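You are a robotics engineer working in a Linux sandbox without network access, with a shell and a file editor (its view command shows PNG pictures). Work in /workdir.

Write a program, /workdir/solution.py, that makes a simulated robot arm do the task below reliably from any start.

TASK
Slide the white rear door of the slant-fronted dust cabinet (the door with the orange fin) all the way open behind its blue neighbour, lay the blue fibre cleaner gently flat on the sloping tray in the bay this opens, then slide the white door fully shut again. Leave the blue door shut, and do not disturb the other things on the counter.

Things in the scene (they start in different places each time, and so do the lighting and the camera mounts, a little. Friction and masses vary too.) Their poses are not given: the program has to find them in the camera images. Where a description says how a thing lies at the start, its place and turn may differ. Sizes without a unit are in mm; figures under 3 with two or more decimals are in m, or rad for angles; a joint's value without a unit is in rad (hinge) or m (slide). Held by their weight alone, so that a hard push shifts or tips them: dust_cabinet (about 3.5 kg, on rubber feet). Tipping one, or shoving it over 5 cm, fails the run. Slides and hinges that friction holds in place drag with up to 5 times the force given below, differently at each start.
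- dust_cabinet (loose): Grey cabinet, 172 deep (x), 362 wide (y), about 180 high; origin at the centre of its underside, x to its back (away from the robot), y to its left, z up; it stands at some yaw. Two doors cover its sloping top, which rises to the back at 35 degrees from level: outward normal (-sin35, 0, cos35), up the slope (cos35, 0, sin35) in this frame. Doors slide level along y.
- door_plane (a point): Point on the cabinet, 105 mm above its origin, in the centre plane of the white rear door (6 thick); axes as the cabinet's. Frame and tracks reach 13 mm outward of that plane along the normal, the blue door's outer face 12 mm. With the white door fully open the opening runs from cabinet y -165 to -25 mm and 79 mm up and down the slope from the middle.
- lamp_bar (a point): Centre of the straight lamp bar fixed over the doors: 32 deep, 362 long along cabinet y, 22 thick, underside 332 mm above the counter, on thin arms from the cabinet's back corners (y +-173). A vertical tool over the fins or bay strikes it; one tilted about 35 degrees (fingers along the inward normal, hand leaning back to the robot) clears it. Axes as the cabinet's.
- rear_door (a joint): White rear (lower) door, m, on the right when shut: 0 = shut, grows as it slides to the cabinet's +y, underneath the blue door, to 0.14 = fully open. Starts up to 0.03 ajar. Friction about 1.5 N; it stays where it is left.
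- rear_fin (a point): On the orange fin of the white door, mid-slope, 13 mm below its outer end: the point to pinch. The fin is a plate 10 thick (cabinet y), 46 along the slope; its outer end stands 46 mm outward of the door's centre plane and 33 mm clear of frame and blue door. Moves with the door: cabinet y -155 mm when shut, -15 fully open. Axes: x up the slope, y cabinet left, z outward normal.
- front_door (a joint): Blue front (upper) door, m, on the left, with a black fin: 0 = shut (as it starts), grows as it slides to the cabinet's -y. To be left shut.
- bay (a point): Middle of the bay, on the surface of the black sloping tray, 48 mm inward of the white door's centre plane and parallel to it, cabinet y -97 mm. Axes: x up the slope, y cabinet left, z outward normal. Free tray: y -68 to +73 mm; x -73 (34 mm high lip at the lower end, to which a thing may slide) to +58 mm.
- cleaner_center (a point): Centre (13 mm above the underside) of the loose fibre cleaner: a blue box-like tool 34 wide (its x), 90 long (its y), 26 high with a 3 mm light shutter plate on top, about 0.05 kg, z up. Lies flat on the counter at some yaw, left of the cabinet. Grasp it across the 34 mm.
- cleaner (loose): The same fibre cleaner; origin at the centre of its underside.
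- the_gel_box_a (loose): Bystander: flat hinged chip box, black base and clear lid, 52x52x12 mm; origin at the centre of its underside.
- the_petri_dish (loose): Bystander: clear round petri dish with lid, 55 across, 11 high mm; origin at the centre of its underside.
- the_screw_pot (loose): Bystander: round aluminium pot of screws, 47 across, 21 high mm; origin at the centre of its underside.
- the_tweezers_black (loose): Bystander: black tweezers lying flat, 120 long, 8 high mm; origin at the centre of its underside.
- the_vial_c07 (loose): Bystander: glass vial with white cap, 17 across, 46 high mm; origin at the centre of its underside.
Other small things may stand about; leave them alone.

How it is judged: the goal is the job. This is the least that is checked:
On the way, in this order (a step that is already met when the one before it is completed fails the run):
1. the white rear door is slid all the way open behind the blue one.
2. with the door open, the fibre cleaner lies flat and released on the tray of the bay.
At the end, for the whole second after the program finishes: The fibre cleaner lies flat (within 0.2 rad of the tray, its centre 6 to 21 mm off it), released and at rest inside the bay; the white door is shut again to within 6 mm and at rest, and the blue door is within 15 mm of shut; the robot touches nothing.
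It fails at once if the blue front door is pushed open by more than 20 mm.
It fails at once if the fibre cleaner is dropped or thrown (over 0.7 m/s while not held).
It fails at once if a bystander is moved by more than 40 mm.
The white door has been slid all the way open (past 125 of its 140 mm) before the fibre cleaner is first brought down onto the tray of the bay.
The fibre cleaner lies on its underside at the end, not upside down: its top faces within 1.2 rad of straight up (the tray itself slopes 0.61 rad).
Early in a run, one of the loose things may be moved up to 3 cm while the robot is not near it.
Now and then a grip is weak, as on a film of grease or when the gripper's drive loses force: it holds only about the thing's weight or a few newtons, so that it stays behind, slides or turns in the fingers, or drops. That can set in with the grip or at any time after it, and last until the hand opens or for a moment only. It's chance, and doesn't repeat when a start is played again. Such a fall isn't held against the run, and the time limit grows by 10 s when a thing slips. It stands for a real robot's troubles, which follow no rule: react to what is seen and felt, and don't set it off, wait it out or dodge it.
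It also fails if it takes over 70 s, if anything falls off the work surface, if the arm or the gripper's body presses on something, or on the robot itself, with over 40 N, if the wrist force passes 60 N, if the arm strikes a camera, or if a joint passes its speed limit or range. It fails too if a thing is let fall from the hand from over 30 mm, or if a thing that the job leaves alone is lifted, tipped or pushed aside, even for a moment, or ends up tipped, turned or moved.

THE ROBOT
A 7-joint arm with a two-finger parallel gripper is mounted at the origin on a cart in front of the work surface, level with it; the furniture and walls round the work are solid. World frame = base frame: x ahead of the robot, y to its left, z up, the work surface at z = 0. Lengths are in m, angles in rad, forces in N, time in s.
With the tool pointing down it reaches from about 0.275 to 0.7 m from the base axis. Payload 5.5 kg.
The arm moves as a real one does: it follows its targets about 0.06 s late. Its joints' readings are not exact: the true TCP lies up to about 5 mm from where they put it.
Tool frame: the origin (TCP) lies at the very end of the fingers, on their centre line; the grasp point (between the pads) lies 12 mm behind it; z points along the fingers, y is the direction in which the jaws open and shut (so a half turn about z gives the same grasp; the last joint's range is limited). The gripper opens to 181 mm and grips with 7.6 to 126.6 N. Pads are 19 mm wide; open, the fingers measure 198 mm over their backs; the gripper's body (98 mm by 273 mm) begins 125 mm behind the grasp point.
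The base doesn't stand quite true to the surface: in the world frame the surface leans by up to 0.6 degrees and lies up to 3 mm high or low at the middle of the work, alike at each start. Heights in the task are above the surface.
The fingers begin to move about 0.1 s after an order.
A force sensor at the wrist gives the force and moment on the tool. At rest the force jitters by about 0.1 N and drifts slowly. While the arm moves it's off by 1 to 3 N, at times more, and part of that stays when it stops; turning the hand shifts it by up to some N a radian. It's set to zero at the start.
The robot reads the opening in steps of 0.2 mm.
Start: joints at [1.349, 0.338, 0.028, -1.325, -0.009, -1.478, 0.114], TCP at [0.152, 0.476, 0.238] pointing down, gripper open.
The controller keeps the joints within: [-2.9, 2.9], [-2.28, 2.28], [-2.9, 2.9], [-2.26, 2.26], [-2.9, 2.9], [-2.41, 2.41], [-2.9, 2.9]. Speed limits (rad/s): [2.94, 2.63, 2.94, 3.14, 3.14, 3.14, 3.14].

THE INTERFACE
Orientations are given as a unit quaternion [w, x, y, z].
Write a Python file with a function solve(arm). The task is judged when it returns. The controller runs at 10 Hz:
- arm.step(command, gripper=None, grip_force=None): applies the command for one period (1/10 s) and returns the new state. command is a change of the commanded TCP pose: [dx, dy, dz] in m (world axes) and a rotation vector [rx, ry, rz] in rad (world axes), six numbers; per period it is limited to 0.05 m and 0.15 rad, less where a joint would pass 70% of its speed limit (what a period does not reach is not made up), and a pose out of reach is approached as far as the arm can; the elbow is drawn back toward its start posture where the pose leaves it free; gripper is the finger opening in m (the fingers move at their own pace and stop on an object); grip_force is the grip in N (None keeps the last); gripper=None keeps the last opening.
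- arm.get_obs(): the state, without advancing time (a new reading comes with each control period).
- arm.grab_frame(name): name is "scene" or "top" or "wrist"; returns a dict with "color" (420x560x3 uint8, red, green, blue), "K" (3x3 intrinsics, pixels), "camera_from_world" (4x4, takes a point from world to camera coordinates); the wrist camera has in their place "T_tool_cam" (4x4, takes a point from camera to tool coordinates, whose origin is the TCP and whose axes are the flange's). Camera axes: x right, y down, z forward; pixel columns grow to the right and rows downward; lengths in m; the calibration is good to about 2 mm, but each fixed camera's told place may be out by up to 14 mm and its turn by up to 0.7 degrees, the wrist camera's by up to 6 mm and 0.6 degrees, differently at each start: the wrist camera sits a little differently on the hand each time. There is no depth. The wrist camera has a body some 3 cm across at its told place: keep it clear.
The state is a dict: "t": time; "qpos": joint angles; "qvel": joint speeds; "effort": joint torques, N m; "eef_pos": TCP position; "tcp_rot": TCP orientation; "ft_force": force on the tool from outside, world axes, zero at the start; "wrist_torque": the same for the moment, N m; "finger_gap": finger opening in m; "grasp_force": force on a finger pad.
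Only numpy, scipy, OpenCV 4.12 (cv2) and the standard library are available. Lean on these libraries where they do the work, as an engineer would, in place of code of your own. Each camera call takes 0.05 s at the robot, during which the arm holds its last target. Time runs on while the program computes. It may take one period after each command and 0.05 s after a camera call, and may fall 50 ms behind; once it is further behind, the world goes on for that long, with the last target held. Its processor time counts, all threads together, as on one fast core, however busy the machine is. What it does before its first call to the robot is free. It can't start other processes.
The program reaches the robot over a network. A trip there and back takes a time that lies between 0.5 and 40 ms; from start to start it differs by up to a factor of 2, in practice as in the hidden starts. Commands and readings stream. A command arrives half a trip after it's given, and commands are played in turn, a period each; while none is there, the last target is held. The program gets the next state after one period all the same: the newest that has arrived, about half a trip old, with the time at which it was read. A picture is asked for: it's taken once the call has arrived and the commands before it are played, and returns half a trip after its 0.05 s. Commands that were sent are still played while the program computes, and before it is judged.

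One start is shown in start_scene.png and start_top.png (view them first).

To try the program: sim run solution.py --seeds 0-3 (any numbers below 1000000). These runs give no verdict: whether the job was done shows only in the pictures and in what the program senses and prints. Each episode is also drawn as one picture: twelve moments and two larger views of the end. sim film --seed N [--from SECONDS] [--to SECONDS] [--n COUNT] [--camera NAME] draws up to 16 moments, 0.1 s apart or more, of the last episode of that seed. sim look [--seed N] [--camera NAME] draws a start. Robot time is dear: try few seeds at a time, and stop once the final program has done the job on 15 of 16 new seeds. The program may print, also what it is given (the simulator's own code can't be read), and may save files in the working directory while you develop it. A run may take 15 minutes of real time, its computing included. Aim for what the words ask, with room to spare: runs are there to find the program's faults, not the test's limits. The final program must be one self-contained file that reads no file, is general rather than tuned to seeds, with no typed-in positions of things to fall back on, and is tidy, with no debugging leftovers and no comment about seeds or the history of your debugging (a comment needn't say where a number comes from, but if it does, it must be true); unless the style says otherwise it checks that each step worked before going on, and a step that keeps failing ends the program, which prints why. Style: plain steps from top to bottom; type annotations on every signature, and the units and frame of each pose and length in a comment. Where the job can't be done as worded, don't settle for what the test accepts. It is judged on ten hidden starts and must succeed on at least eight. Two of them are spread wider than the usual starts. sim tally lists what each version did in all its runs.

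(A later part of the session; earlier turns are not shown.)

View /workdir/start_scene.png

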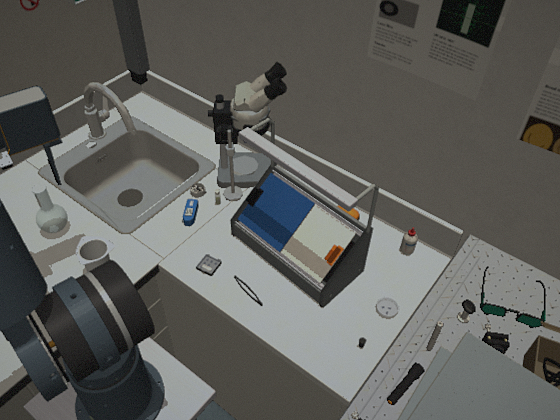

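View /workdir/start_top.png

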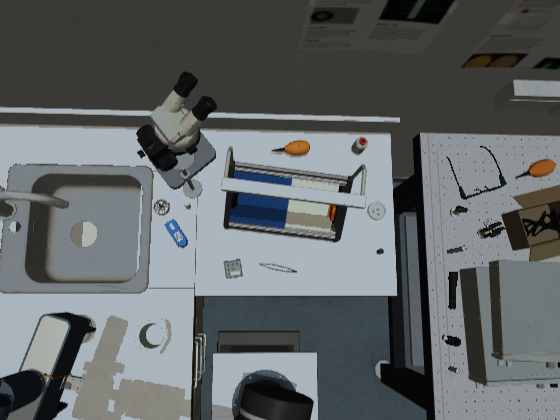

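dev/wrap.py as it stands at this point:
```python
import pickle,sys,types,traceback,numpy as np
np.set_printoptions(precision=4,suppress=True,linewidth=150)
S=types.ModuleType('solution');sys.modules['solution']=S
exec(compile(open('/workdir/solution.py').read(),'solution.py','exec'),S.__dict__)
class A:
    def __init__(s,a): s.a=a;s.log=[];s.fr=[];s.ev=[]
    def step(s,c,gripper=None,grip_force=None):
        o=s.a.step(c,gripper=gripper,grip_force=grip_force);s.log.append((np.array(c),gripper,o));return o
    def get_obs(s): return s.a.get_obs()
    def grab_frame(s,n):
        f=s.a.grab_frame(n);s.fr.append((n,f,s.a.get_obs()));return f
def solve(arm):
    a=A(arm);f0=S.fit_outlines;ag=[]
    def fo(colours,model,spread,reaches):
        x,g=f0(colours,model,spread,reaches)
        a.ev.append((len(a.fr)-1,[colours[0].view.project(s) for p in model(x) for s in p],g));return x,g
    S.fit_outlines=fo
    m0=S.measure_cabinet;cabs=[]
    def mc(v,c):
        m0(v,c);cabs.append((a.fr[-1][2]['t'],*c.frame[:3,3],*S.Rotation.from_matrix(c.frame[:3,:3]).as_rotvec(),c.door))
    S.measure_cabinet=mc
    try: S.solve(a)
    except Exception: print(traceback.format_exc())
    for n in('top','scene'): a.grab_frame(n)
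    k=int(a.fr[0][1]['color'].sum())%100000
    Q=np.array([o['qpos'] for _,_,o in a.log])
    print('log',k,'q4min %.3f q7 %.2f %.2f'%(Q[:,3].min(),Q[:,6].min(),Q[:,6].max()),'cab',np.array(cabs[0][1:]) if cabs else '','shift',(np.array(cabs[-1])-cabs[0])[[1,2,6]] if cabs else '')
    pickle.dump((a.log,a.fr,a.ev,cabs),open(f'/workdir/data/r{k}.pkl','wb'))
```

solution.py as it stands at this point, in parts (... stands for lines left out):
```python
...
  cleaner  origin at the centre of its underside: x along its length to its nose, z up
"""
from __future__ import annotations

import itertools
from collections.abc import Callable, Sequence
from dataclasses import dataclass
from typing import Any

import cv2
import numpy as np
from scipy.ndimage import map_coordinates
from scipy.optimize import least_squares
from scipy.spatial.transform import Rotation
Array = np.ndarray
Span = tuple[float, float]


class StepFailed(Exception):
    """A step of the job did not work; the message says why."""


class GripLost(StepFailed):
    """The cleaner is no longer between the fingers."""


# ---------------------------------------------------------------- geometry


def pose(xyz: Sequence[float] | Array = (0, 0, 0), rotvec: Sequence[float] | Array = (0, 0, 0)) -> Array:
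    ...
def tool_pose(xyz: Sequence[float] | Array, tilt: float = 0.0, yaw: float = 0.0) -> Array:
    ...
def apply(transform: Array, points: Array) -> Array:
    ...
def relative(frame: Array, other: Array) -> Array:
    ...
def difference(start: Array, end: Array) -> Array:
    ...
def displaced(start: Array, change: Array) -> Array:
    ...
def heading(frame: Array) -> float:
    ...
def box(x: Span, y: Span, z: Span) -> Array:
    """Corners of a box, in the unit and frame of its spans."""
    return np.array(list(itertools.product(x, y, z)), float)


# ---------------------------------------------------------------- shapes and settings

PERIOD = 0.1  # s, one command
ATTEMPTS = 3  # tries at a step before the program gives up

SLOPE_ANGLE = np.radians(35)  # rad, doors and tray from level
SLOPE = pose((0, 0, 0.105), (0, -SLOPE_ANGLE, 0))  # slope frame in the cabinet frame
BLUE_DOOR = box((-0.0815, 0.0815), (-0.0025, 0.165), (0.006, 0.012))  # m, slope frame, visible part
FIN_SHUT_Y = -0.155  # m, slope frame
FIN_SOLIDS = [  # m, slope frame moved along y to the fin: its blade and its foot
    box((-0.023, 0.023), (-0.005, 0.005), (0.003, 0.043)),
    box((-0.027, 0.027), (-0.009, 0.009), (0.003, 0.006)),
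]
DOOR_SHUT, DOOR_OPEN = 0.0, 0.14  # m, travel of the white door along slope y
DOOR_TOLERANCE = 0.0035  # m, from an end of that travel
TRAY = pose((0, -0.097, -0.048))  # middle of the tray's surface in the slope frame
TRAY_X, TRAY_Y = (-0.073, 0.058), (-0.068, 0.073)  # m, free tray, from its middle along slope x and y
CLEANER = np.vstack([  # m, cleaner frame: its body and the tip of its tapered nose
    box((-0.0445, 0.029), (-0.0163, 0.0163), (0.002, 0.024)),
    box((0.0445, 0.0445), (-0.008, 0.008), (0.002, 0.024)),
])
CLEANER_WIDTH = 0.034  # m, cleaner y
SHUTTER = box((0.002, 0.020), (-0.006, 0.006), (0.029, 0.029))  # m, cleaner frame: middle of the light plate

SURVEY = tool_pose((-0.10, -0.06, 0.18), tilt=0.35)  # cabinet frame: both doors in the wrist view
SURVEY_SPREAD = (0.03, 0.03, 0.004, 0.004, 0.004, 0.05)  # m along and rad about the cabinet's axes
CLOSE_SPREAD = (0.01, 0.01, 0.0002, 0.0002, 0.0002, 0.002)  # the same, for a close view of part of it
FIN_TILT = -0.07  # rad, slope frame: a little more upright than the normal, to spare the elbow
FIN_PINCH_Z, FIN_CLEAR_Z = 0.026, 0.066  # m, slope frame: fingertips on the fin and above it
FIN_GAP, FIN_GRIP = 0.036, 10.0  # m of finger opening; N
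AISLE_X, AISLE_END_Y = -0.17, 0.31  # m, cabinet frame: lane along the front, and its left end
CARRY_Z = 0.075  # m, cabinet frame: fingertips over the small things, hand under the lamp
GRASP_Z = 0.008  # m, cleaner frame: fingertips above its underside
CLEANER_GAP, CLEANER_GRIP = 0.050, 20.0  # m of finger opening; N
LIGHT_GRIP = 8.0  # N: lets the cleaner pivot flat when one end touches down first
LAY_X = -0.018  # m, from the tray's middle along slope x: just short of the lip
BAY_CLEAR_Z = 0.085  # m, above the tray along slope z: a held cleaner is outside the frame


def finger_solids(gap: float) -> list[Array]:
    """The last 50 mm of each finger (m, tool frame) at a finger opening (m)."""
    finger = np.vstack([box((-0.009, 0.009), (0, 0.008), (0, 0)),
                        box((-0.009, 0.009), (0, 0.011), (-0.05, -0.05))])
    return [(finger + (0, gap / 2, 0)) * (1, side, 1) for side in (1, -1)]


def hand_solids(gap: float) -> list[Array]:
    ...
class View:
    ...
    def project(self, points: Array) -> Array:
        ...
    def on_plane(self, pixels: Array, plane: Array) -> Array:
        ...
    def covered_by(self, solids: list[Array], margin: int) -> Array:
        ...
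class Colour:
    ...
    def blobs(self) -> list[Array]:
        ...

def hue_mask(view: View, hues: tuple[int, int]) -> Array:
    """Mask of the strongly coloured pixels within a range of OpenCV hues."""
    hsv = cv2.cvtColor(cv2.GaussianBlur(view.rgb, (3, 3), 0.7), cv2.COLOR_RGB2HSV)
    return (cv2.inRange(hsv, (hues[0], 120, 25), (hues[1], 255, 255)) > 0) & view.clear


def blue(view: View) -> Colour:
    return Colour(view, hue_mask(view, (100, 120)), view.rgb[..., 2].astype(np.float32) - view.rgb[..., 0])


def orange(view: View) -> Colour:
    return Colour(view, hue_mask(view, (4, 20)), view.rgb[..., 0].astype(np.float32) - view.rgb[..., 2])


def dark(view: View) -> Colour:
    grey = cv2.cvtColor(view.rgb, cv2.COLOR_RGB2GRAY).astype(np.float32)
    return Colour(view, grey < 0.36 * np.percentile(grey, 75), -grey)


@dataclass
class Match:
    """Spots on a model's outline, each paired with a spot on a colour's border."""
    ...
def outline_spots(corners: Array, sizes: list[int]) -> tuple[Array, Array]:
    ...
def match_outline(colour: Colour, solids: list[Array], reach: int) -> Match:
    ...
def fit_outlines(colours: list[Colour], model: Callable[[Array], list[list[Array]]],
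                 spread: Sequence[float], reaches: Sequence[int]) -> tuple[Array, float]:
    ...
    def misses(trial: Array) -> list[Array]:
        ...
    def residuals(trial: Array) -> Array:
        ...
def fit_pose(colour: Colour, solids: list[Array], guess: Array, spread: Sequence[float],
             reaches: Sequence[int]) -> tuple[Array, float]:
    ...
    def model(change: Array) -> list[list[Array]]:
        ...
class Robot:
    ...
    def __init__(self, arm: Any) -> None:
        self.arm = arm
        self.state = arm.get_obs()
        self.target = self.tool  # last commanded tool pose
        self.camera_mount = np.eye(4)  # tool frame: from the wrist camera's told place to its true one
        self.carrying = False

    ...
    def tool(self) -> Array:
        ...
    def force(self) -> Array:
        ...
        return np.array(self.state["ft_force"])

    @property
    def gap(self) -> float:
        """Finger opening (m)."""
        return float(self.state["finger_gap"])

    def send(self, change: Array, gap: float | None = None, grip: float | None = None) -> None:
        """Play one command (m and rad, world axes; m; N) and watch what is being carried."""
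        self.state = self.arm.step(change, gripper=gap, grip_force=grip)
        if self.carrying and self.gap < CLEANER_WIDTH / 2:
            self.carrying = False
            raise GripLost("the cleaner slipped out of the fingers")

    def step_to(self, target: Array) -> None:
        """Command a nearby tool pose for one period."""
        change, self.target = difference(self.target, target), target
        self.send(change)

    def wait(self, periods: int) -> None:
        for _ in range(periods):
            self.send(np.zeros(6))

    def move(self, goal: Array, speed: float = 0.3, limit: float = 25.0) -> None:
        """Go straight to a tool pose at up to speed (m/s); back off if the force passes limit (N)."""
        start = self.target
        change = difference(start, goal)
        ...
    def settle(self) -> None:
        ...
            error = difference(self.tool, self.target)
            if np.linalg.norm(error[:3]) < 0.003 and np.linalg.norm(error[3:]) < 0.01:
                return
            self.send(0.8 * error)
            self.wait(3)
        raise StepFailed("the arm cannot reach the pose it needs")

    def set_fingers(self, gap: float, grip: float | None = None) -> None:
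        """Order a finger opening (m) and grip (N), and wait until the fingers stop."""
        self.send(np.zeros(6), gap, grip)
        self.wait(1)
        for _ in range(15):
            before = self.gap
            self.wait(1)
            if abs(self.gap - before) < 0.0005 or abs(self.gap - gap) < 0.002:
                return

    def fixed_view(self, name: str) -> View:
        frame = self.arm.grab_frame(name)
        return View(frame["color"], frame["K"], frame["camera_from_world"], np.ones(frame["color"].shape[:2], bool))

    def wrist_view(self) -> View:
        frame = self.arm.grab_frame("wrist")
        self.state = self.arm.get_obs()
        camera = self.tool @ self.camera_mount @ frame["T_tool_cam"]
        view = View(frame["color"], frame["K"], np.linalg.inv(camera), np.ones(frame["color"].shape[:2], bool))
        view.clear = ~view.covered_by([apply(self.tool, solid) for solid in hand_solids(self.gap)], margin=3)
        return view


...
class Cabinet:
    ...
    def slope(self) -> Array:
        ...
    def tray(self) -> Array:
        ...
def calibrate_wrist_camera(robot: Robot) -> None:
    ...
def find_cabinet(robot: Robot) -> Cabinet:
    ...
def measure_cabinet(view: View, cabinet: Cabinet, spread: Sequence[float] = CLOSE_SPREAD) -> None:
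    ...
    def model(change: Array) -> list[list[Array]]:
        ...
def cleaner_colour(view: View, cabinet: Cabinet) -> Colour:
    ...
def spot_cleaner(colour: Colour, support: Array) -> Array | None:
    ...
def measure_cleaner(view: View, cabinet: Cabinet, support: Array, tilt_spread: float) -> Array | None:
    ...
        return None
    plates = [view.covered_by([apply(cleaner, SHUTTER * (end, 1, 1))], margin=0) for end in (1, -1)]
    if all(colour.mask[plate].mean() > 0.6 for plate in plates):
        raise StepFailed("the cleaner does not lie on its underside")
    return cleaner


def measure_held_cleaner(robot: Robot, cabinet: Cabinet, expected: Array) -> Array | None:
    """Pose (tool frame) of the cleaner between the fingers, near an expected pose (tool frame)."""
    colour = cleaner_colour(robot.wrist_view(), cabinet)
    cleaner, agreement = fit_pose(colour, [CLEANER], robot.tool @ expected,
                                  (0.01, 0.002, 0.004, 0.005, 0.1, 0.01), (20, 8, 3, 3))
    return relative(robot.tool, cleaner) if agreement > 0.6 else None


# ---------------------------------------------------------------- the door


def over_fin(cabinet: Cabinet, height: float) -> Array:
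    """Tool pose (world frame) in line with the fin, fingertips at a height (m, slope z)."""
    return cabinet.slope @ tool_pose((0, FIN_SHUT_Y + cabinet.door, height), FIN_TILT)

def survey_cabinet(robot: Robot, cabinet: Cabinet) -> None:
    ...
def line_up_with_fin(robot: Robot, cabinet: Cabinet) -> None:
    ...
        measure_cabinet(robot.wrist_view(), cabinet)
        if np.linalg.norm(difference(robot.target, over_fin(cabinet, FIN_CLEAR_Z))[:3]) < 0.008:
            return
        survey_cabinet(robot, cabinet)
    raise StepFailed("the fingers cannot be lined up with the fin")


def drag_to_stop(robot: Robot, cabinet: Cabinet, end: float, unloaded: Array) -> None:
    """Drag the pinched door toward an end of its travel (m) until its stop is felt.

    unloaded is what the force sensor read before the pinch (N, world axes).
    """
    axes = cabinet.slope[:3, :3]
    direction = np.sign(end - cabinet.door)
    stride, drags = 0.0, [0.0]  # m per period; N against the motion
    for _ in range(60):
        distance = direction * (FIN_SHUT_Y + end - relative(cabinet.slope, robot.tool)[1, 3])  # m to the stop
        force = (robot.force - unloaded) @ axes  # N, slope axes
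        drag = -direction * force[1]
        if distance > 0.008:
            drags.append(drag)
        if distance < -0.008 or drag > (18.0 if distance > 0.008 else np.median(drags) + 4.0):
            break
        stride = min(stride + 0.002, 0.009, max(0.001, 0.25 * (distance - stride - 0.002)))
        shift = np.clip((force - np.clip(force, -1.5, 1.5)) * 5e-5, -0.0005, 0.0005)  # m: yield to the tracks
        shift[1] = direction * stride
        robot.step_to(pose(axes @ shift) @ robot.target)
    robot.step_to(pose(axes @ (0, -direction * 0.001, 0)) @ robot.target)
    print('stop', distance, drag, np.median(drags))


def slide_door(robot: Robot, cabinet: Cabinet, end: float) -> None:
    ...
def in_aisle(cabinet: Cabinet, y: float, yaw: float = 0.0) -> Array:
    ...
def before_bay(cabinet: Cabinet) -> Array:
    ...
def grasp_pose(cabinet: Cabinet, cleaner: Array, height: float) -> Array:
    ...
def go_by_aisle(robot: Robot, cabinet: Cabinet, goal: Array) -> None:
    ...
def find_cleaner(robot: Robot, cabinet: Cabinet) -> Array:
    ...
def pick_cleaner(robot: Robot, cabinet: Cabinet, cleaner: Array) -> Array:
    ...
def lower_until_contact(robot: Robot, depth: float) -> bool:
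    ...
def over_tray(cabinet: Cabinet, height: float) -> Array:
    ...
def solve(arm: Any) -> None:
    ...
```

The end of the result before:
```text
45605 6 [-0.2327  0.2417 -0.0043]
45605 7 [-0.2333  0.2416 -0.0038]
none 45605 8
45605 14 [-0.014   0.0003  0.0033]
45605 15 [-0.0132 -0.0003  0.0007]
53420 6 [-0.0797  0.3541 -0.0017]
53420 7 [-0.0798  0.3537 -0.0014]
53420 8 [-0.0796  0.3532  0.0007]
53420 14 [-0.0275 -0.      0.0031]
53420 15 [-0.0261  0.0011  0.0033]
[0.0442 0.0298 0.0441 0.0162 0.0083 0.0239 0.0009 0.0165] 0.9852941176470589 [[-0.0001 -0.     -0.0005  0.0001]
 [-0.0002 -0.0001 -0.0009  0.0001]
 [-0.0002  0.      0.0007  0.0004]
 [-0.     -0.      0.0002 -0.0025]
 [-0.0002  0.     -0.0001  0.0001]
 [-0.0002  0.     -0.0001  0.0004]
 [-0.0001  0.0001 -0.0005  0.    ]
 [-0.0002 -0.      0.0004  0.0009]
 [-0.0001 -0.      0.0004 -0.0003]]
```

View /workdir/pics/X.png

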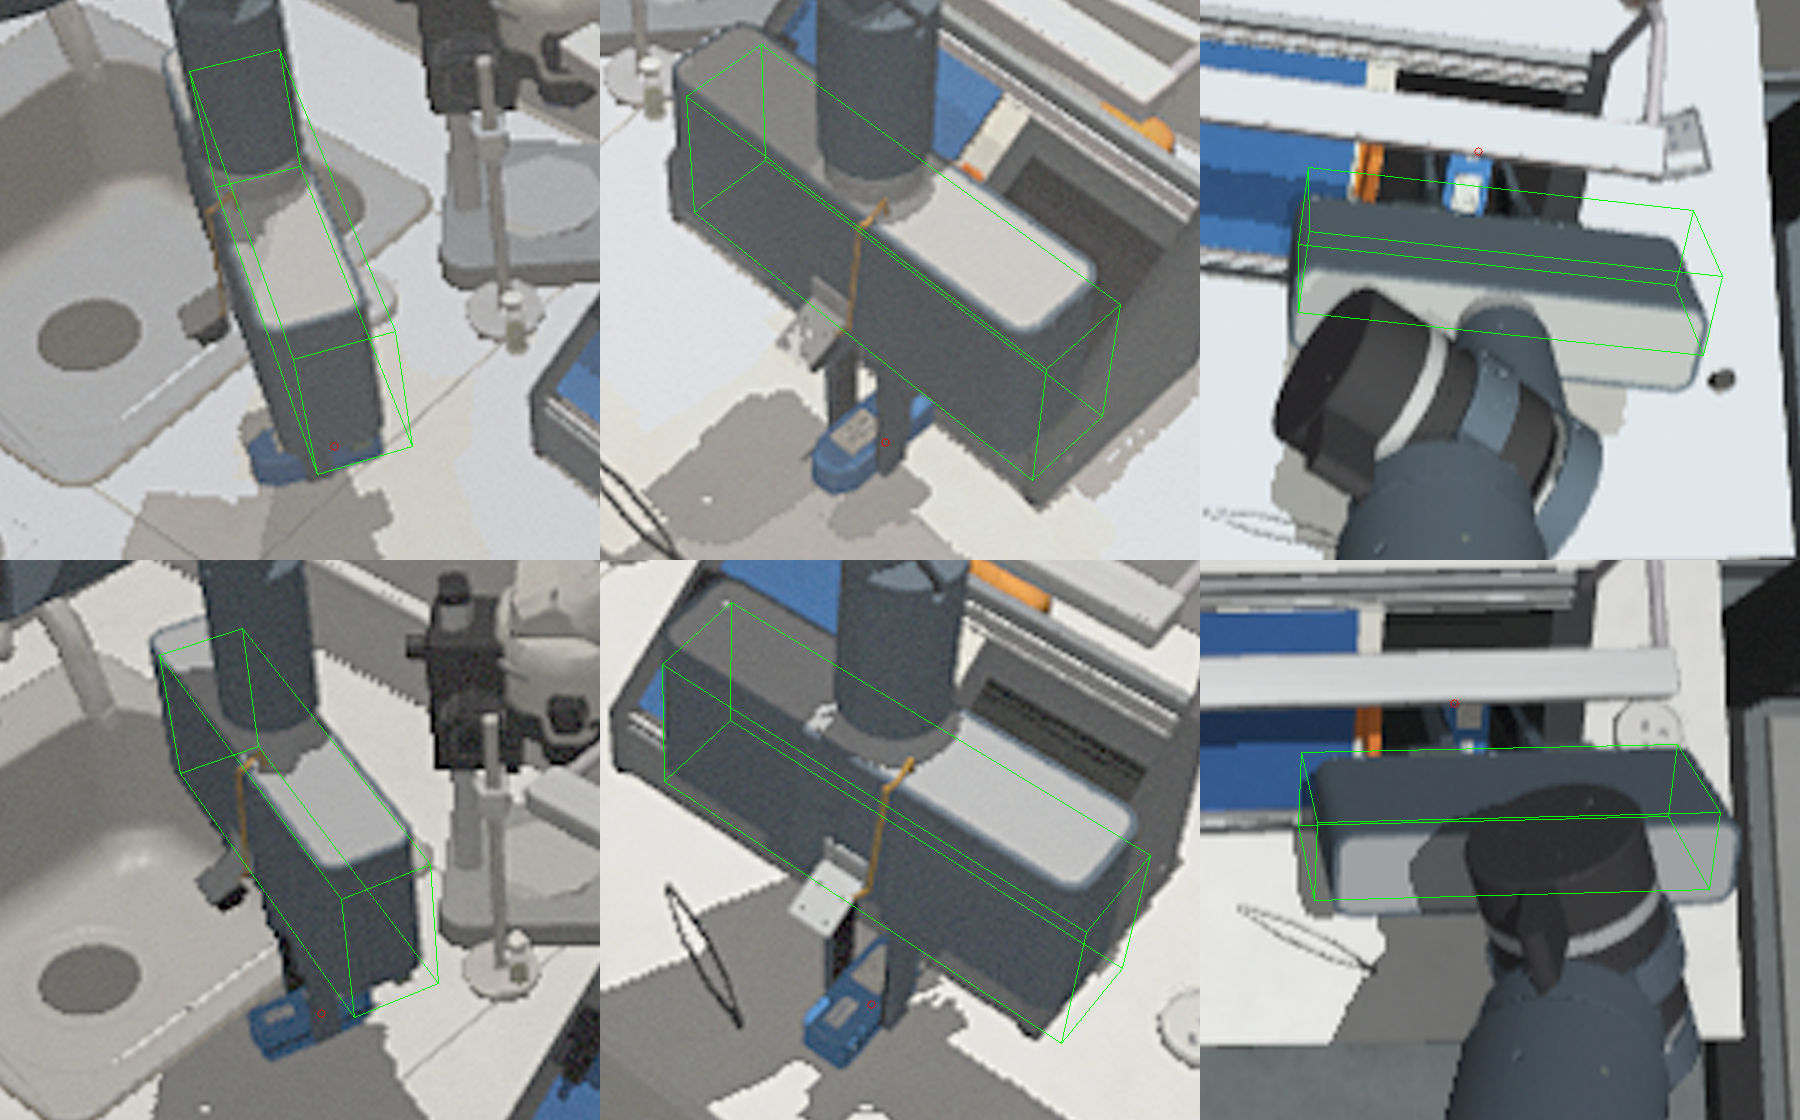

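```bash
cd /workdir; python3 - <<'E'
s=open('solution.py').read()
def rep(a,b):
    global s
    assert s.count(a)==1,a
    s=s.replace(a,b)
rep("(-0.0025, 0.165), (0.006","(-0.0045, 0.163), (0.006")
rep("DOOR_TOLERANCE = 0.0035","DOOR_TOLERANCE = 0.004")
rep('''    box((-0.0445, 0.029), (-0.0163, 0.0163), (0.002, 0.024)),
    box((0.0445, 0.0445), (-0.008, 0.008), (0.002, 0.024)),''','''    box((-0.0442, 0.030), (-0.0164, 0.0164), (0.001, 0.024)),
    box((0.0442, 0.0442), (-0.0083, 0.0083), (0.001, 0.024)),''')
rep('"""The cleaner is no longer between the fingers."""','"""The fingers no longer hold the cleaner; it has to be picked up again."""')
i=s.index("FIN_GAP, FIN_GRIP =");j=s.index("def finger_solids")
s=s[:i]+'''FIN_GAP = 0.036  # m of finger opening on the way to and from the fin
FIN_HOLD_GAP = 0.012  # m: 1 mm of play each side, or the stiff arm lifts and drags the cabinet
GRIP, LIGHT_GRIP = 25.0, 8.0  # N; the light one lets the cleaner settle flat on what it touches
AISLE_X, AISLE_END_Y = -0.17, 0.31  # m, cabinet frame: lane along the front, and its left end
CARRY_Z = 0.075  # m, cabinet frame: fingertips high enough for the cleaner to pass over the small things
HOVER_Z = 0.05  # m, cleaner frame: fingertips over the cleaner, the hand's body below the lamp
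GRASP_Z = 0.008  # m, cleaner frame: fingertips when they hold it
CLEANER_GAP = 0.05  # m of finger opening round the cleaner
LAY_X = -0.019  # m, from the tray's middle along slope x: just short of the lip
BAY_CLEAR_Z = 0.085  # m, above the tray along slope z: a held cleaner is outside the frame
BAY_VIEW_Z = 0.114  # m, above the tray along slope z: the whole bay is in the wrist view


'''+s[j:]
rep("FIN_PINCH_Z, FIN_CLEAR_Z =","FIN_HOLD_Z, FIN_CLEAR_Z =")
rep('''    def set_fingers(self, gap: float, grip: float | None = None) -> None:
        """Order a finger opening (m) and grip (N), and wait until the fingers stop."""
''','''    def set_fingers(self, gap: float, grip: float = GRIP) -> None:
        """Order a finger opening (m) and grip (N), and wait until the fingers stop."""
        self.carrying = False
''')
rep('''    def wait(self, periods: int) -> None:
''','''    def wait(self, periods: int) -> None:
        """Hold the target for some periods."""
''')
rep('''    def fixed_view(self, name: str) -> View:
''','''    def fixed_view(self, name: str) -> View:
        """A picture from the scene or the top camera."""
''')
rep('''    def wrist_view(self) -> View:
''','''    def wrist_view(self) -> View:
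        """A picture from the wrist camera, with the hand masked out."""
''')
rep('''def blue(view: View) -> Colour:
''','''def blue(view: View) -> Colour:
    """The blue of the front door and of the cleaner."""
''')
rep('''def orange(view: View) -> Colour:
''','''def orange(view: View) -> Colour:
    """The orange of the fin."""
''')
rep('''def dark(view: View) -> Colour:
''','''def dark(view: View) -> Colour:
    """The black of the fingers against the counter."""
''')
i=s.index("def measure_held_cleaner");j=s.index("# ---------------------------------------------------------------- the door")
s=s[:i]+'''def measure_held_cleaner(robot: Robot, cabinet: Cabinet) -> Array | None:
    """Pose (tool frame) of the cleaner between the fingers; None if it no longer sits squarely."""
    colour = cleaner_colour(robot.wrist_view(), cabinet)
    fits = [fit_pose(colour, [CLEANER], robot.tool @ np.linalg.inv(tool_pose((0, 0, GRASP_Z), yaw=yaw)),
                     (0.01, 0.002, 0.004, 0.005, 0.1, 0.01), (20, 8, 3, 3)) for yaw in (0, np.pi)]
    cleaner, agreement = max(fits, key=lambda fit: fit[1])
    held = relative(robot.tool, cleaner)
    print('held', agreement, held[:3, 3], held[2, 0])
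    square = agreement > 0.6 and abs(held[0, 3]) < 0.012 and held[2, 3] < 0.018 and abs(held[2, 0]) < 0.25
    return held if square else None


'''+s[j:]
i=s.index('def drag_to_stop')
s=s[:i]+'''def drag_to_stop(robot: Robot, cabinet: Cabinet, end: float) -> None:
    """Drag the door by its fin toward an end of its travel (m) until its stop is felt."""
    sign = np.sign(end - cabinet.door)
    along = sign * cabinet.slope[:3, 1]  # world axes
    stride = 0.0  # m per period
    for _ in range(60):
        distance = sign * (FIN_SHUT_Y + end - relative(cabinet.slope, robot.tool)[1, 3])  # m to the stop
        drag = -robot.force @ along  # N; the door's own friction stays under 8
        if distance < -0.009 or drag > (18.0 if distance > 0.008 else 11.0):
            break
        stride = min(stride + 0.002, 0.009, max(0.001, 0.25 * (distance - stride - 0.001)))
        robot.step_to(pose(along * stride) @ robot.target)
    robot.step_to(pose(along * -0.001) @ robot.target)
    print('stop', distance, drag)


def slide_door(robot: Robot, cabinet: Cabinet, end: float) -> None:
    """Take the fin between the fingers and slide the white door to an end of its travel (m).

    The travel is read against the blue door's edge, so it also shows that door to be still shut.
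    """
    for _ in range(ATTEMPTS):
        line_up_with_fin(robot, cabinet)
        lead = pose(cabinet.slope[:3, 1] * 0.001 * np.sign(end - cabinet.door))  # m: never close against the stop
        robot.move(lead @ over_fin(cabinet, FIN_HOLD_Z), speed=0.08, limit=8.0)
        robot.set_fingers(FIN_HOLD_GAP)
        drag_to_stop(robot, cabinet, end)
        robot.set_fingers(FIN_GAP)
        robot.move(pose(cabinet.slope[:3, 2] * (FIN_CLEAR_Z - FIN_HOLD_Z)) @ robot.target, speed=0.12)
        robot.wait(3)
        measure_cabinet(robot.wrist_view(), cabinet)
        robot.report(f"the white door is {cabinet.door * 1000:.1f} mm open")
        if abs(cabinet.door - end) < DOOR_TOLERANCE:
            return
    raise StepFailed(f"the white door stays {abs(cabinet.door - end) * 1000:.0f} mm from its stop")


# ---------------------------------------------------------------- the cleaner


def at_doors(robot: Robot) -> bool:
    """Whether the hand is tilted for work at the doors, rather than upright over the counter."""
    return bool(robot.target[2, 2] > -np.cos(0.15))


def leave_doors(robot: Robot, cabinet: Cabinet) -> None:
    """Draw the hand back from over the doors and stand it upright in front of the lamp."""
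    y = relative(cabinet.frame, robot.target)[1, 3]  # m, cabinet frame
    robot.move(cabinet.frame @ tool_pose((AISLE_X, y, 0.12)))


def go_upright(robot: Robot, cabinet: Cabinet, goal: Array) -> None:
    """Go between upright tool poses (world frame), turning the long hand only where it clears the lamp."""
    here, there = relative(cabinet.frame, robot.target), relative(cabinet.frame, goal)
    y = max(here[1, 3], there[1, 3])  # m, cabinet frame, as is the place to turn
    place = (AISLE_X, AISLE_END_Y, CARRY_Z) if y > 0.2 else (AISLE_X - 0.025, y, CARRY_Z)
    robot.move(cabinet.frame @ tool_pose(place, yaw=heading(here)), speed=0.35)
    robot.move(cabinet.frame @ tool_pose(place, yaw=heading(there)))
    robot.move(goal)


def across_cleaner(support: Array, cleaner: Array, height: float, near_yaw: float) -> Array:
    """Tool pose square to a support, jaws across the cleaner, at a height (m) above its underside.

    Poses are in the world frame. Of the two such grasps it is the one nearer near_yaw (rad, support frame).
    """
    lying = relative(support, cleaner)
    yaw = near_yaw + (heading(lying) - near_yaw + np.pi / 2) % np.pi - np.pi / 2
    return support @ tool_pose(lying[:3, 3] + (0, 0, height), yaw=yaw)


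def find_cleaner(robot: Robot, cabinet: Cabinet) -> Array:
    """Rough pose (world frame) of the cleaner on the counter."""
    for lookout_y in (None, 0.25, -0.05):  # m, cabinet frame; first from where the hand is
        if lookout_y is not None:
            go_upright(robot, cabinet, cabinet.frame @ tool_pose((-0.23, lookout_y, 0.2)))
        robot.wait(2)
        for name in ("top", "wrist", "scene"):
            view = robot.wrist_view() if name == "wrist" else robot.fixed_view(name)
            cleaner = spot_cleaner(cleaner_colour(view, cabinet), cabinet.frame)
            if cleaner is not None:
                return cleaner
    raise StepFailed("no camera shows the cleaner on the counter")


def line_up_with_cleaner(robot: Robot, cabinet: Cabinet) -> Array:
    """Bring the open fingers just above the cleaner on the counter; returns its pose (world frame)."""
    cleaner = find_cleaner(robot, cabinet)
    hover = across_cleaner(cabinet.frame, cleaner, HOVER_Z, near_yaw=1.07)  # camera away from the cabinet
    if np.linalg.norm(difference(robot.target, hover)[:2]) > 0.05:
        go_upright(robot, cabinet, hover @ pose((-0.02, 0, 0)))  # m, tool frame: back a little, to see all of it
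    for _ in range(ATTEMPTS + 1):
        robot.settle()
        seen = measure_cleaner(robot.wrist_view(), cabinet, cabinet.frame, tilt_spread=0.005)
        if seen is None:
            robot.move(robot.target @ pose((-0.025, 0, 0)))
            continue
        hover = across_cleaner(cabinet.frame, seen, HOVER_Z, heading(relative(cabinet.frame, robot.target)))
        error = difference(robot.target, hover)
        if np.linalg.norm(error[:2]) < 0.006 and abs(error[5]) < 0.1:
            return seen
        robot.move(hover, speed=0.15, limit=10.0)
    raise StepFailed("the wrist camera cannot make out the cleaner on the counter")


def grip_and_lift(robot: Robot, grasp: Array, rise: float) -> None:
    """Close the fingers on the cleaner at a tool pose (world frame) and lift it by rise (m, tool -z)."""
    robot.move(grasp, speed=0.07, limit=6.0)
    robot.settle()
    robot.set_fingers(0.0, LIGHT_GRIP)
    gripped = abs(robot.gap - CLEANER_WIDTH) < 0.004
    if not gripped:
        robot.set_fingers(CLEANER_GAP)
    robot.carrying = gripped
    robot.grip = GRIP
    robot.move(grasp @ pose((0, 0, -rise)), speed=0.12, limit=35.0)
    if not gripped:
        raise GripLost("the fingers did not close across the cleaner")


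def set_down(robot: Robot, surface: Array, slow_from: float) -> bool:
    """Lower the cleaner along the fingers until it is borne, then let go; false if it was not borne.

    surface is a pose (world frame) whose z = 0 is what it is set on. The descent is a creep
    once the fingertips are within slow_from (m) of that.
    """
    unloaded, stride = robot.force, 0.0  # N, world axes; m per period
    for _ in range(90):
        height = relative(surface, robot.tool)[2, 3]  # m, fingertips
        if (unloaded - robot.force) @ robot.target[:3, 2] > 3.5 or height < -0.008:
            break
        stride = min(stride + 0.002, 0.007, max(0.0008, 0.3 * (height - slow_from - stride)))
        if height < slow_from + 0.005:
            robot.grip = LIGHT_GRIP
        robot.step_to(robot.target @ pose((0, 0, stride)))
    print('down', height)
    if not -0.008 <= height < 0.025:
        robot.grip = GRIP
        return False
    robot.set_fingers(CLEANER_GAP)
    return True


def put_back(robot: Robot, cabinet: Cabinet, hover: Array) -> NoReturn:
    """Return a badly held cleaner to the counter under a tool pose (world frame), to start afresh."""
    if at_doors(robot):
        leave_doors(robot, cabinet)
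    if np.linalg.norm(difference(robot.target, hover)[:3]) > 0.01:
        go_upright(robot, cabinet, hover)
    robot.settle()
    if not set_down(robot, cabinet.frame, slow_from=0.035):
        raise StepFailed("the cleaner sits askew in the fingers and cannot be set down")
    robot.move(hover, speed=0.12)
    raise GripLost("the cleaner shifted in the fingers and was set down again")


def fetch_cleaner(robot: Robot, cabinet: Cabinet) -> Array:
    """Pick the cleaner off the counter and hold it over the bay; returns its pose (tool frame)."""
    if at_doors(robot):
        leave_doors(robot, cabinet)
    cleaner = line_up_with_cleaner(robot, cabinet)
    yaw = heading(relative(cabinet.frame, robot.target))  # rad, cabinet frame
    grip_and_lift(robot, across_cleaner(cabinet.frame, cleaner, GRASP_Z, yaw), HOVER_Z - GRASP_Z)
    hover = robot.target
    if measure_held_cleaner(robot, cabinet) is None:
        put_back(robot, cabinet, hover)
    go_upright(robot, cabinet, cabinet.frame @ tool_pose((AISLE_X, TRAY[1, 3], CARRY_Z)))
    if measure_held_cleaner(robot, cabinet) is None:
        put_back(robot, cabinet, hover)
    robot.move(cabinet.frame @ tool_pose((-0.115, TRAY[1, 3], 0.11), tilt=0.3))  # over the front edge
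    robot.move(cabinet.tray @ tool_pose((LAY_X, 0, BAY_CLEAR_Z)), speed=0.15)
    held = measure_held_cleaner(robot, cabinet)
    if held is None:
        put_back(robot, cabinet, hover)
    return held


def regrip_in_bay(robot: Robot, cabinet: Cabinet, cleaner: Array) -> Array:
    """Lift a cleaner that lies badly in the bay (world frame); returns its pose (tool frame)."""
    hover = across_cleaner(cabinet.tray, cleaner, BAY_CLEAR_Z, near_yaw=0.0)
    in_bay = relative(cabinet.tray, hover)
    if abs(heading(in_bay)) > 0.4 or not -0.055 < in_bay[0, 3] < 0.005 or abs(in_bay[1, 3]) > 0.025:
        raise StepFailed("the cleaner lies badly in the bay, where the hand cannot get at it")
    robot.move(hover, speed=0.15)
    grasp = across_cleaner(cabinet.tray, cleaner, GRASP_Z, near_yaw=0.0)
    grip_and_lift(robot, grasp, BAY_CLEAR_Z - relative(cabinet.tray, grasp)[2, 3])
    return relative(grasp, cleaner)


def lay_on_tray(robot: Robot, cabinet: Cabinet, held: Array) -> None:
    """From over the bay, lay the cleaner (pose in the tool frame) on the tray and let go."""
    shift = np.clip(held[0, 3], -0.012, 0.012)  # m along slope x: the cleaner ahead of the fingers
    robot.move(cabinet.tray @ tool_pose((LAY_X - shift, 0, BAY_CLEAR_Z)), speed=0.1)
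    robot.settle()
    lowest = apply(held, CLEANER)[:, 2].max()  # m beyond the fingertips
    if not set_down(robot, cabinet.tray, slow_from=max(lowest, GRASP_Z) + 0.005):
        robot.move(cabinet.tray @ tool_pose((LAY_X - shift, 0, BAY_CLEAR_Z)), speed=0.1, limit=35.0)
        raise StepFailed("the cleaner does not come to rest on the tray")


def look_into_bay(robot: Robot, cabinet: Cabinet) -> Array | None:
    """Draw the fingers out of the bay; returns the cleaner's pose (world frame) if it is in there."""
    robot.move(cabinet.tray @ tool_pose((LAY_X, 0, BAY_VIEW_Z)), speed=0.15)
    robot.settle()
    cleaner = measure_cleaner(robot.wrist_view(), cabinet, cabinet.tray, tilt_spread=0.1)
    if cleaner is None or np.abs(relative(cabinet.tray, cleaner)[:2, 3]).max() > 0.075:
        return None
    return cleaner


def lies_well(cabinet: Cabinet, cleaner: Array) -> bool:
    """Whether the cleaner (world frame) is flat on the free part of the tray."""
    lying = relative(cabinet.tray, cleaner)
    corners = apply(lying, CLEANER)  # m, from the tray's middle
    print('bay', lying[:3, 3], lying[2, :2], corners.min(0), corners.max(0))
    low, high = np.transpose([TRAY_X, TRAY_Y]) + [[-0.007], [0.007]]  # m, widened by the camera's error
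    inside = (corners[:, :2] > low).all() and (corners[:, :2] < high).all()
    return bool(inside and lying[2, 2] > np.cos(0.2) and abs(lying[2, 3]) < 0.009)


def stow_cleaner(robot: Robot, cabinet: Cabinet) -> None:
    """Bring the cleaner to lie flat on the tray, picking it up again if it slips."""
    in_bay = None  # cleaner in the world frame, once it has been seen in the bay
    for _ in range(ATTEMPTS + 1):
        try:
            robot.send(np.zeros(6), CLEANER_GAP)
            held = fetch_cleaner(robot, cabinet) if in_bay is None else regrip_in_bay(robot, cabinet, in_bay)
            lay_on_tray(robot, cabinet, held)
        except GripLost as reason:
            robot.report(str(reason))
            recover_from_slip(robot, cabinet)
        in_bay = look_into_bay(robot, cabinet) if at_doors(robot) else None
        if in_bay is not None and lies_well(cabinet, in_bay):
            robot.report("the cleaner lies flat on the tray")
            return
    raise StepFailed("the cleaner could not be brought to lie on the tray")


def recover_from_slip(robot: Robot, cabinet: Cabinet) -> None:
    """Lift the empty fingers clear of a cleaner that may lie just under them, and open them."""
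    support, clear = (cabinet.tray, BAY_CLEAR_Z) if at_doors(robot) else (cabinet.frame, HOVER_Z)
    rise = max(clear - relative(support, robot.target)[2, 3], 0.0)  # m along the support's z
    robot.move(pose(support[:3, 2] * rise) @ robot.target, speed=0.12)
    robot.set_fingers(CLEANER_GAP)


# ---------------------------------------------------------------- the job


def solve(arm: Any) -> None:
    """Do the job; a step that keeps failing ends it, and the reason is printed."""
    robot = Robot(arm)
    try:
        calibrate_wrist_camera(robot)
        cabinet = find_cabinet(robot)
        survey_cabinet(robot, cabinet)
        slide_door(robot, cabinet, DOOR_OPEN)
        stow_cleaner(robot, cabinet)
        slide_door(robot, cabinet, DOOR_SHUT)
        robot.report("done")
    except StepFailed as reason:
        robot.report(f"stopped: {reason}")
'''
rep("from typing import Any","from typing import Any, NoReturn")
rep('''        self.carrying = False

    @property
    def tool''','''        self.grip = GRIP  # N, sent with every command
        self.carrying = False

    @property
    def tool''')
rep('''gap: float | None = None, grip: float | None = None) -> None:
        """Play one command (m and rad, world axes; m; N) and watch what is being carried."""
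        self.state = self.arm.step(change, gripper=gap, grip_force=grip)''','''gap: float | None = None) -> None:
        """Play a change of pose (m and rad, world axes) and an opening (m); watch what is carried."""
        self.state = self.arm.step(change, gripper=gap, grip_force=self.grip)''')
rep('''        self.carrying = False
        self.send(np.zeros(6), gap, grip)''','''        self.carrying, self.grip = False, grip
        self.send(np.zeros(6), gap)''')
rep('''    def send(self''','''    def report(self, message: str) -> None:
        """Print a message with the time."""
        print(f"{self.state['t']:.1f} s: {message}")

    def send(self''')
open('solution.py','w').write(s)
s=open('dev/wrap.py').read()
s=s.replace("    pickle.dump(","""    F=np.array([o['ft_force'] for _,_,o in a.log]);n=np.linalg.norm(F,axis=1);print('F>9:',[(round(a.log[i][2]['t'],1),int(n[i])) for i in np.where(n>9)[0]][:24])
    print('agree',[round(max(e[2] for e in a.ev if e[0]==i),2) for i in sorted({e[0] for e in a.ev})])
    pickle.dump(""")
open('dev/wrap.py','w').write(s)
E
sim run dev/wrap.py --seeds 4-7
```

```text
seed 4: ran (35.0 s, 0.05 s of it while the program computed)
  peaks (forces smoothed over 0.04 s; joint_speed as a share of its limit): {'wrist_N': 40.38, 'joint_speed': 0.47}
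  printed:
    stop -0.0013332464016775972 11.009259664135637
    9.8 s: the white door is 140.3 mm open
    held 1.0 [ 0.0008 -0.0004  0.0108] 0.05292774082568899
    held 1.0 [ 0.0008 -0.0005  0.0114] 0.058355958463971555
    held 0.8947368421052632 [0.0041 0.0002 0.0065] 0.10085531836255195
    down 0.004771011586499396
    bay [-0.0275  0.0004  0.0022] [-0.0716  0.0037] [-0.0733 -0.0162 -0.    ] [0.0166 0.0171 0.0293]
    27.1 s: the cleaner lies flat on the tray
    stop -0.0008521001643279902 12.76255366992262
    33.6 s: the white door is -0.5 mm open
    33.6 s: done
    log 45605 q4min -2.065 q7 -0.58 1.10 cab [ 0.6269 -0.0736  0.0016  0.0026  0.0009 -0.1298  0.0139] shift [-0.003  -0.0002  0.0033]
    F>9: [(5.8, 11), (6.0, 9), (6.0, 9), (6.5, 9), (6.7, 10), (6.8, 9), (6.8, 10), (8.3, 9), (8.4, 14), (8.6, 10), (16.2, 9), (16.3, 16), (25.4, 43), (29.5, 9), (29.6, 10), (29.7, 10), (29.8, 10), (29.9, 9), (30.1, 9), (30.2, 9), (30.3, 10), (30.4, 10), (30.5, 11), (30.7, 11)]
    agree [0.73, 0.89, 0.92, 1.0, 0.88, 1.0, 1.0, 1.0, 1.0, 0.89, 1.0, 0.88, 1.0]
seed 5: ran (35.75 s)
  peaks (forces smoothed over 0.04 s; joint_speed as a share of its limit): {'wrist_N': 45.62, 'joint_speed': 0.46}
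  printed:
    stop -0.0011476996191074305 12.129304764980633
    9.6 s: the white door is 140.5 mm open
    held 1.0 [ 0.0005 -0.      0.0075] 0.030607525968570654
    held 1.0 [0.0007 0.     0.0072] 0.030564396060556512
    held 1.0 [0.0025 0.0005 0.0024] -0.0016434769112188665
    down 0.005451920114424247
    bay [-0.0283  0.0006  0.003 ] [-0.0376 -0.0039] [-0.0725 -0.0158  0.0023] [0.0168 0.0171 0.0287]
    27.3 s: the cleaner lies flat on the tray
    stop -0.0015903514947426534 11.54511505124262
    34.3 s: the white door is -0.4 mm open
    34.3 s: done
    log 43338 q4min -2.090 q7 -0.87 0.67 cab [ 0.5983 -0.0499  0.0012  0.005  -0.0019 -0.0581  0.0231] shift [-0.0029 -0.0008  0.0026]
    F>9: [(8.3, 9), (8.4, 16), (8.5, 13), (25.5, 17), (25.6, 49), (33.0, 12), (33.1, 15), (33.2, 15)]
    agree [0.71, 0.91, 0.92, 1.0, 0.87, 1.0, 1.0, 1.0, 1.0, 1.0, 1.0, 0.87, 1.0]
seed 6: ran (35.45 s)
  peaks (forces smoothed over 0.04 s; joint_speed as a share of its limit): {'wrist_N': 37.25, 'joint_speed': 0.38}
  printed:
    stop -0.000937232608651084 14.284769352673047
    10.2 s: the white door is 139.9 mm open
    held 1.0 [-0.0001 -0.0002  0.0088] 0.05024661311050443
    held 1.0 [-0.0001 -0.0003  0.009 ] 0.048046597346770914
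    held 0.972972972972973 [0.0029 0.0005 0.002 ] 0.011813189192598108
    down 0.00553018833072394
    bay [-0.0284  0.      0.0029] [-0.0492 -0.0056] [-0.0725 -0.0164  0.0017] [0.0169 0.0166 0.0291]
    27.3 s: the cleaner lies flat on the tray
    stop -0.0007166889904653417 14.650529613013179
    34.0 s: the white door is -1.3 mm open
    34.0 s: done
    log 87761 q4min -1.868 q7 -1.19 0.44 cab [ 0.6233 -0.1091  0.0005  0.0048 -0.0019  0.0945  0.0082] shift [-0.0023  0.0004  0.0019]
    F>9: [(6.2, 9), (6.3, 9), (6.4, 9), (6.6, 9), (6.7, 10), (6.8, 9), (6.9, 10), (7.0, 9), (8.8, 9), (8.9, 17), (9.0, 15), (9.1, 15), (25.5, 17), (25.6, 39), (29.6, 10), (29.8, 9), (29.9, 9), (31.1, 9), (31.2, 9), (31.4, 10), (31.4, 9), (31.6, 9), (31.6, 9), (31.8, 9)]
    agree [0.72, 0.77, 0.91, 1.0, 0.88, 1.0, 1.0, 1.0, 1.0, 0.97, 1.0, 0.88, 1.0]
seed 7: ran (34.73 s)
  peaks (forces smoothed over 0.04 s; joint_speed as a share of its limit): {'wrist_N': 40.36, 'joint_speed': 0.48}
  printed:
    stop -0.0014438781778481832 12.672194610036206
    9.9 s: the white door is 140.4 mm open
    held 0.9210526315789473 [ 0.0005 -0.0005  0.0088] 0.01975584995748683
    held 0.9743589743589743 [-0.     -0.0005  0.0095] 0.04971317213342647
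    held 0.868421052631579 [ 0.0023 -0.0001  0.005 ] 0.05562961632186428
    down 0.005388957976407038
    bay [-0.0274  0.0001  0.0028] [-0.0184  0.0036] [-0.0721 -0.0163  0.003 ] [0.0168 0.0166 0.0277]
    26.4 s: the cleaner lies flat on the tray
    stop -0.0018786477791049305 11.74784413994241
    33.3 s: the white door is -0.1 mm open
    33.3 s: done
    log 47133 q4min -2.063 q7 -0.55 0.71 cab [ 0.6306 -0.0347  0.0011  0.0012  0.0025 -0.0853 -0.0004] shift [-0.0026 -0.0012  0.0022]
    F>9: [(6.0, 11), (6.0, 10), (6.2, 9), (6.8, 10), (6.8, 10), (7.0, 9), (7.0, 9), (8.4, 9), (8.7, 12), (8.8, 9), (24.6, 14), (24.7, 43), (29.2, 9), (29.3, 10), (29.4, 9), (29.5, 9), (30.4, 9), (32.0, 12), (32.1, 13), (32.2, 13)]
    agree [0.72, 0.84, 0.92, 1.0, 0.88, 0.99, 0.99, 0.92, 0.97, 0.87, 0.99, 0.87, 1.0]
seed 4 drawn, picture: /workdir/pics/film_17_4.png
seed 5 drawn, picture: /workdir/pics/film_17_5.png
seed 6 drawn, picture: /workdir/pics/film_17_6.png
seed 7 drawn, picture: /workdir/pics/film_17_7.png
4 run
```

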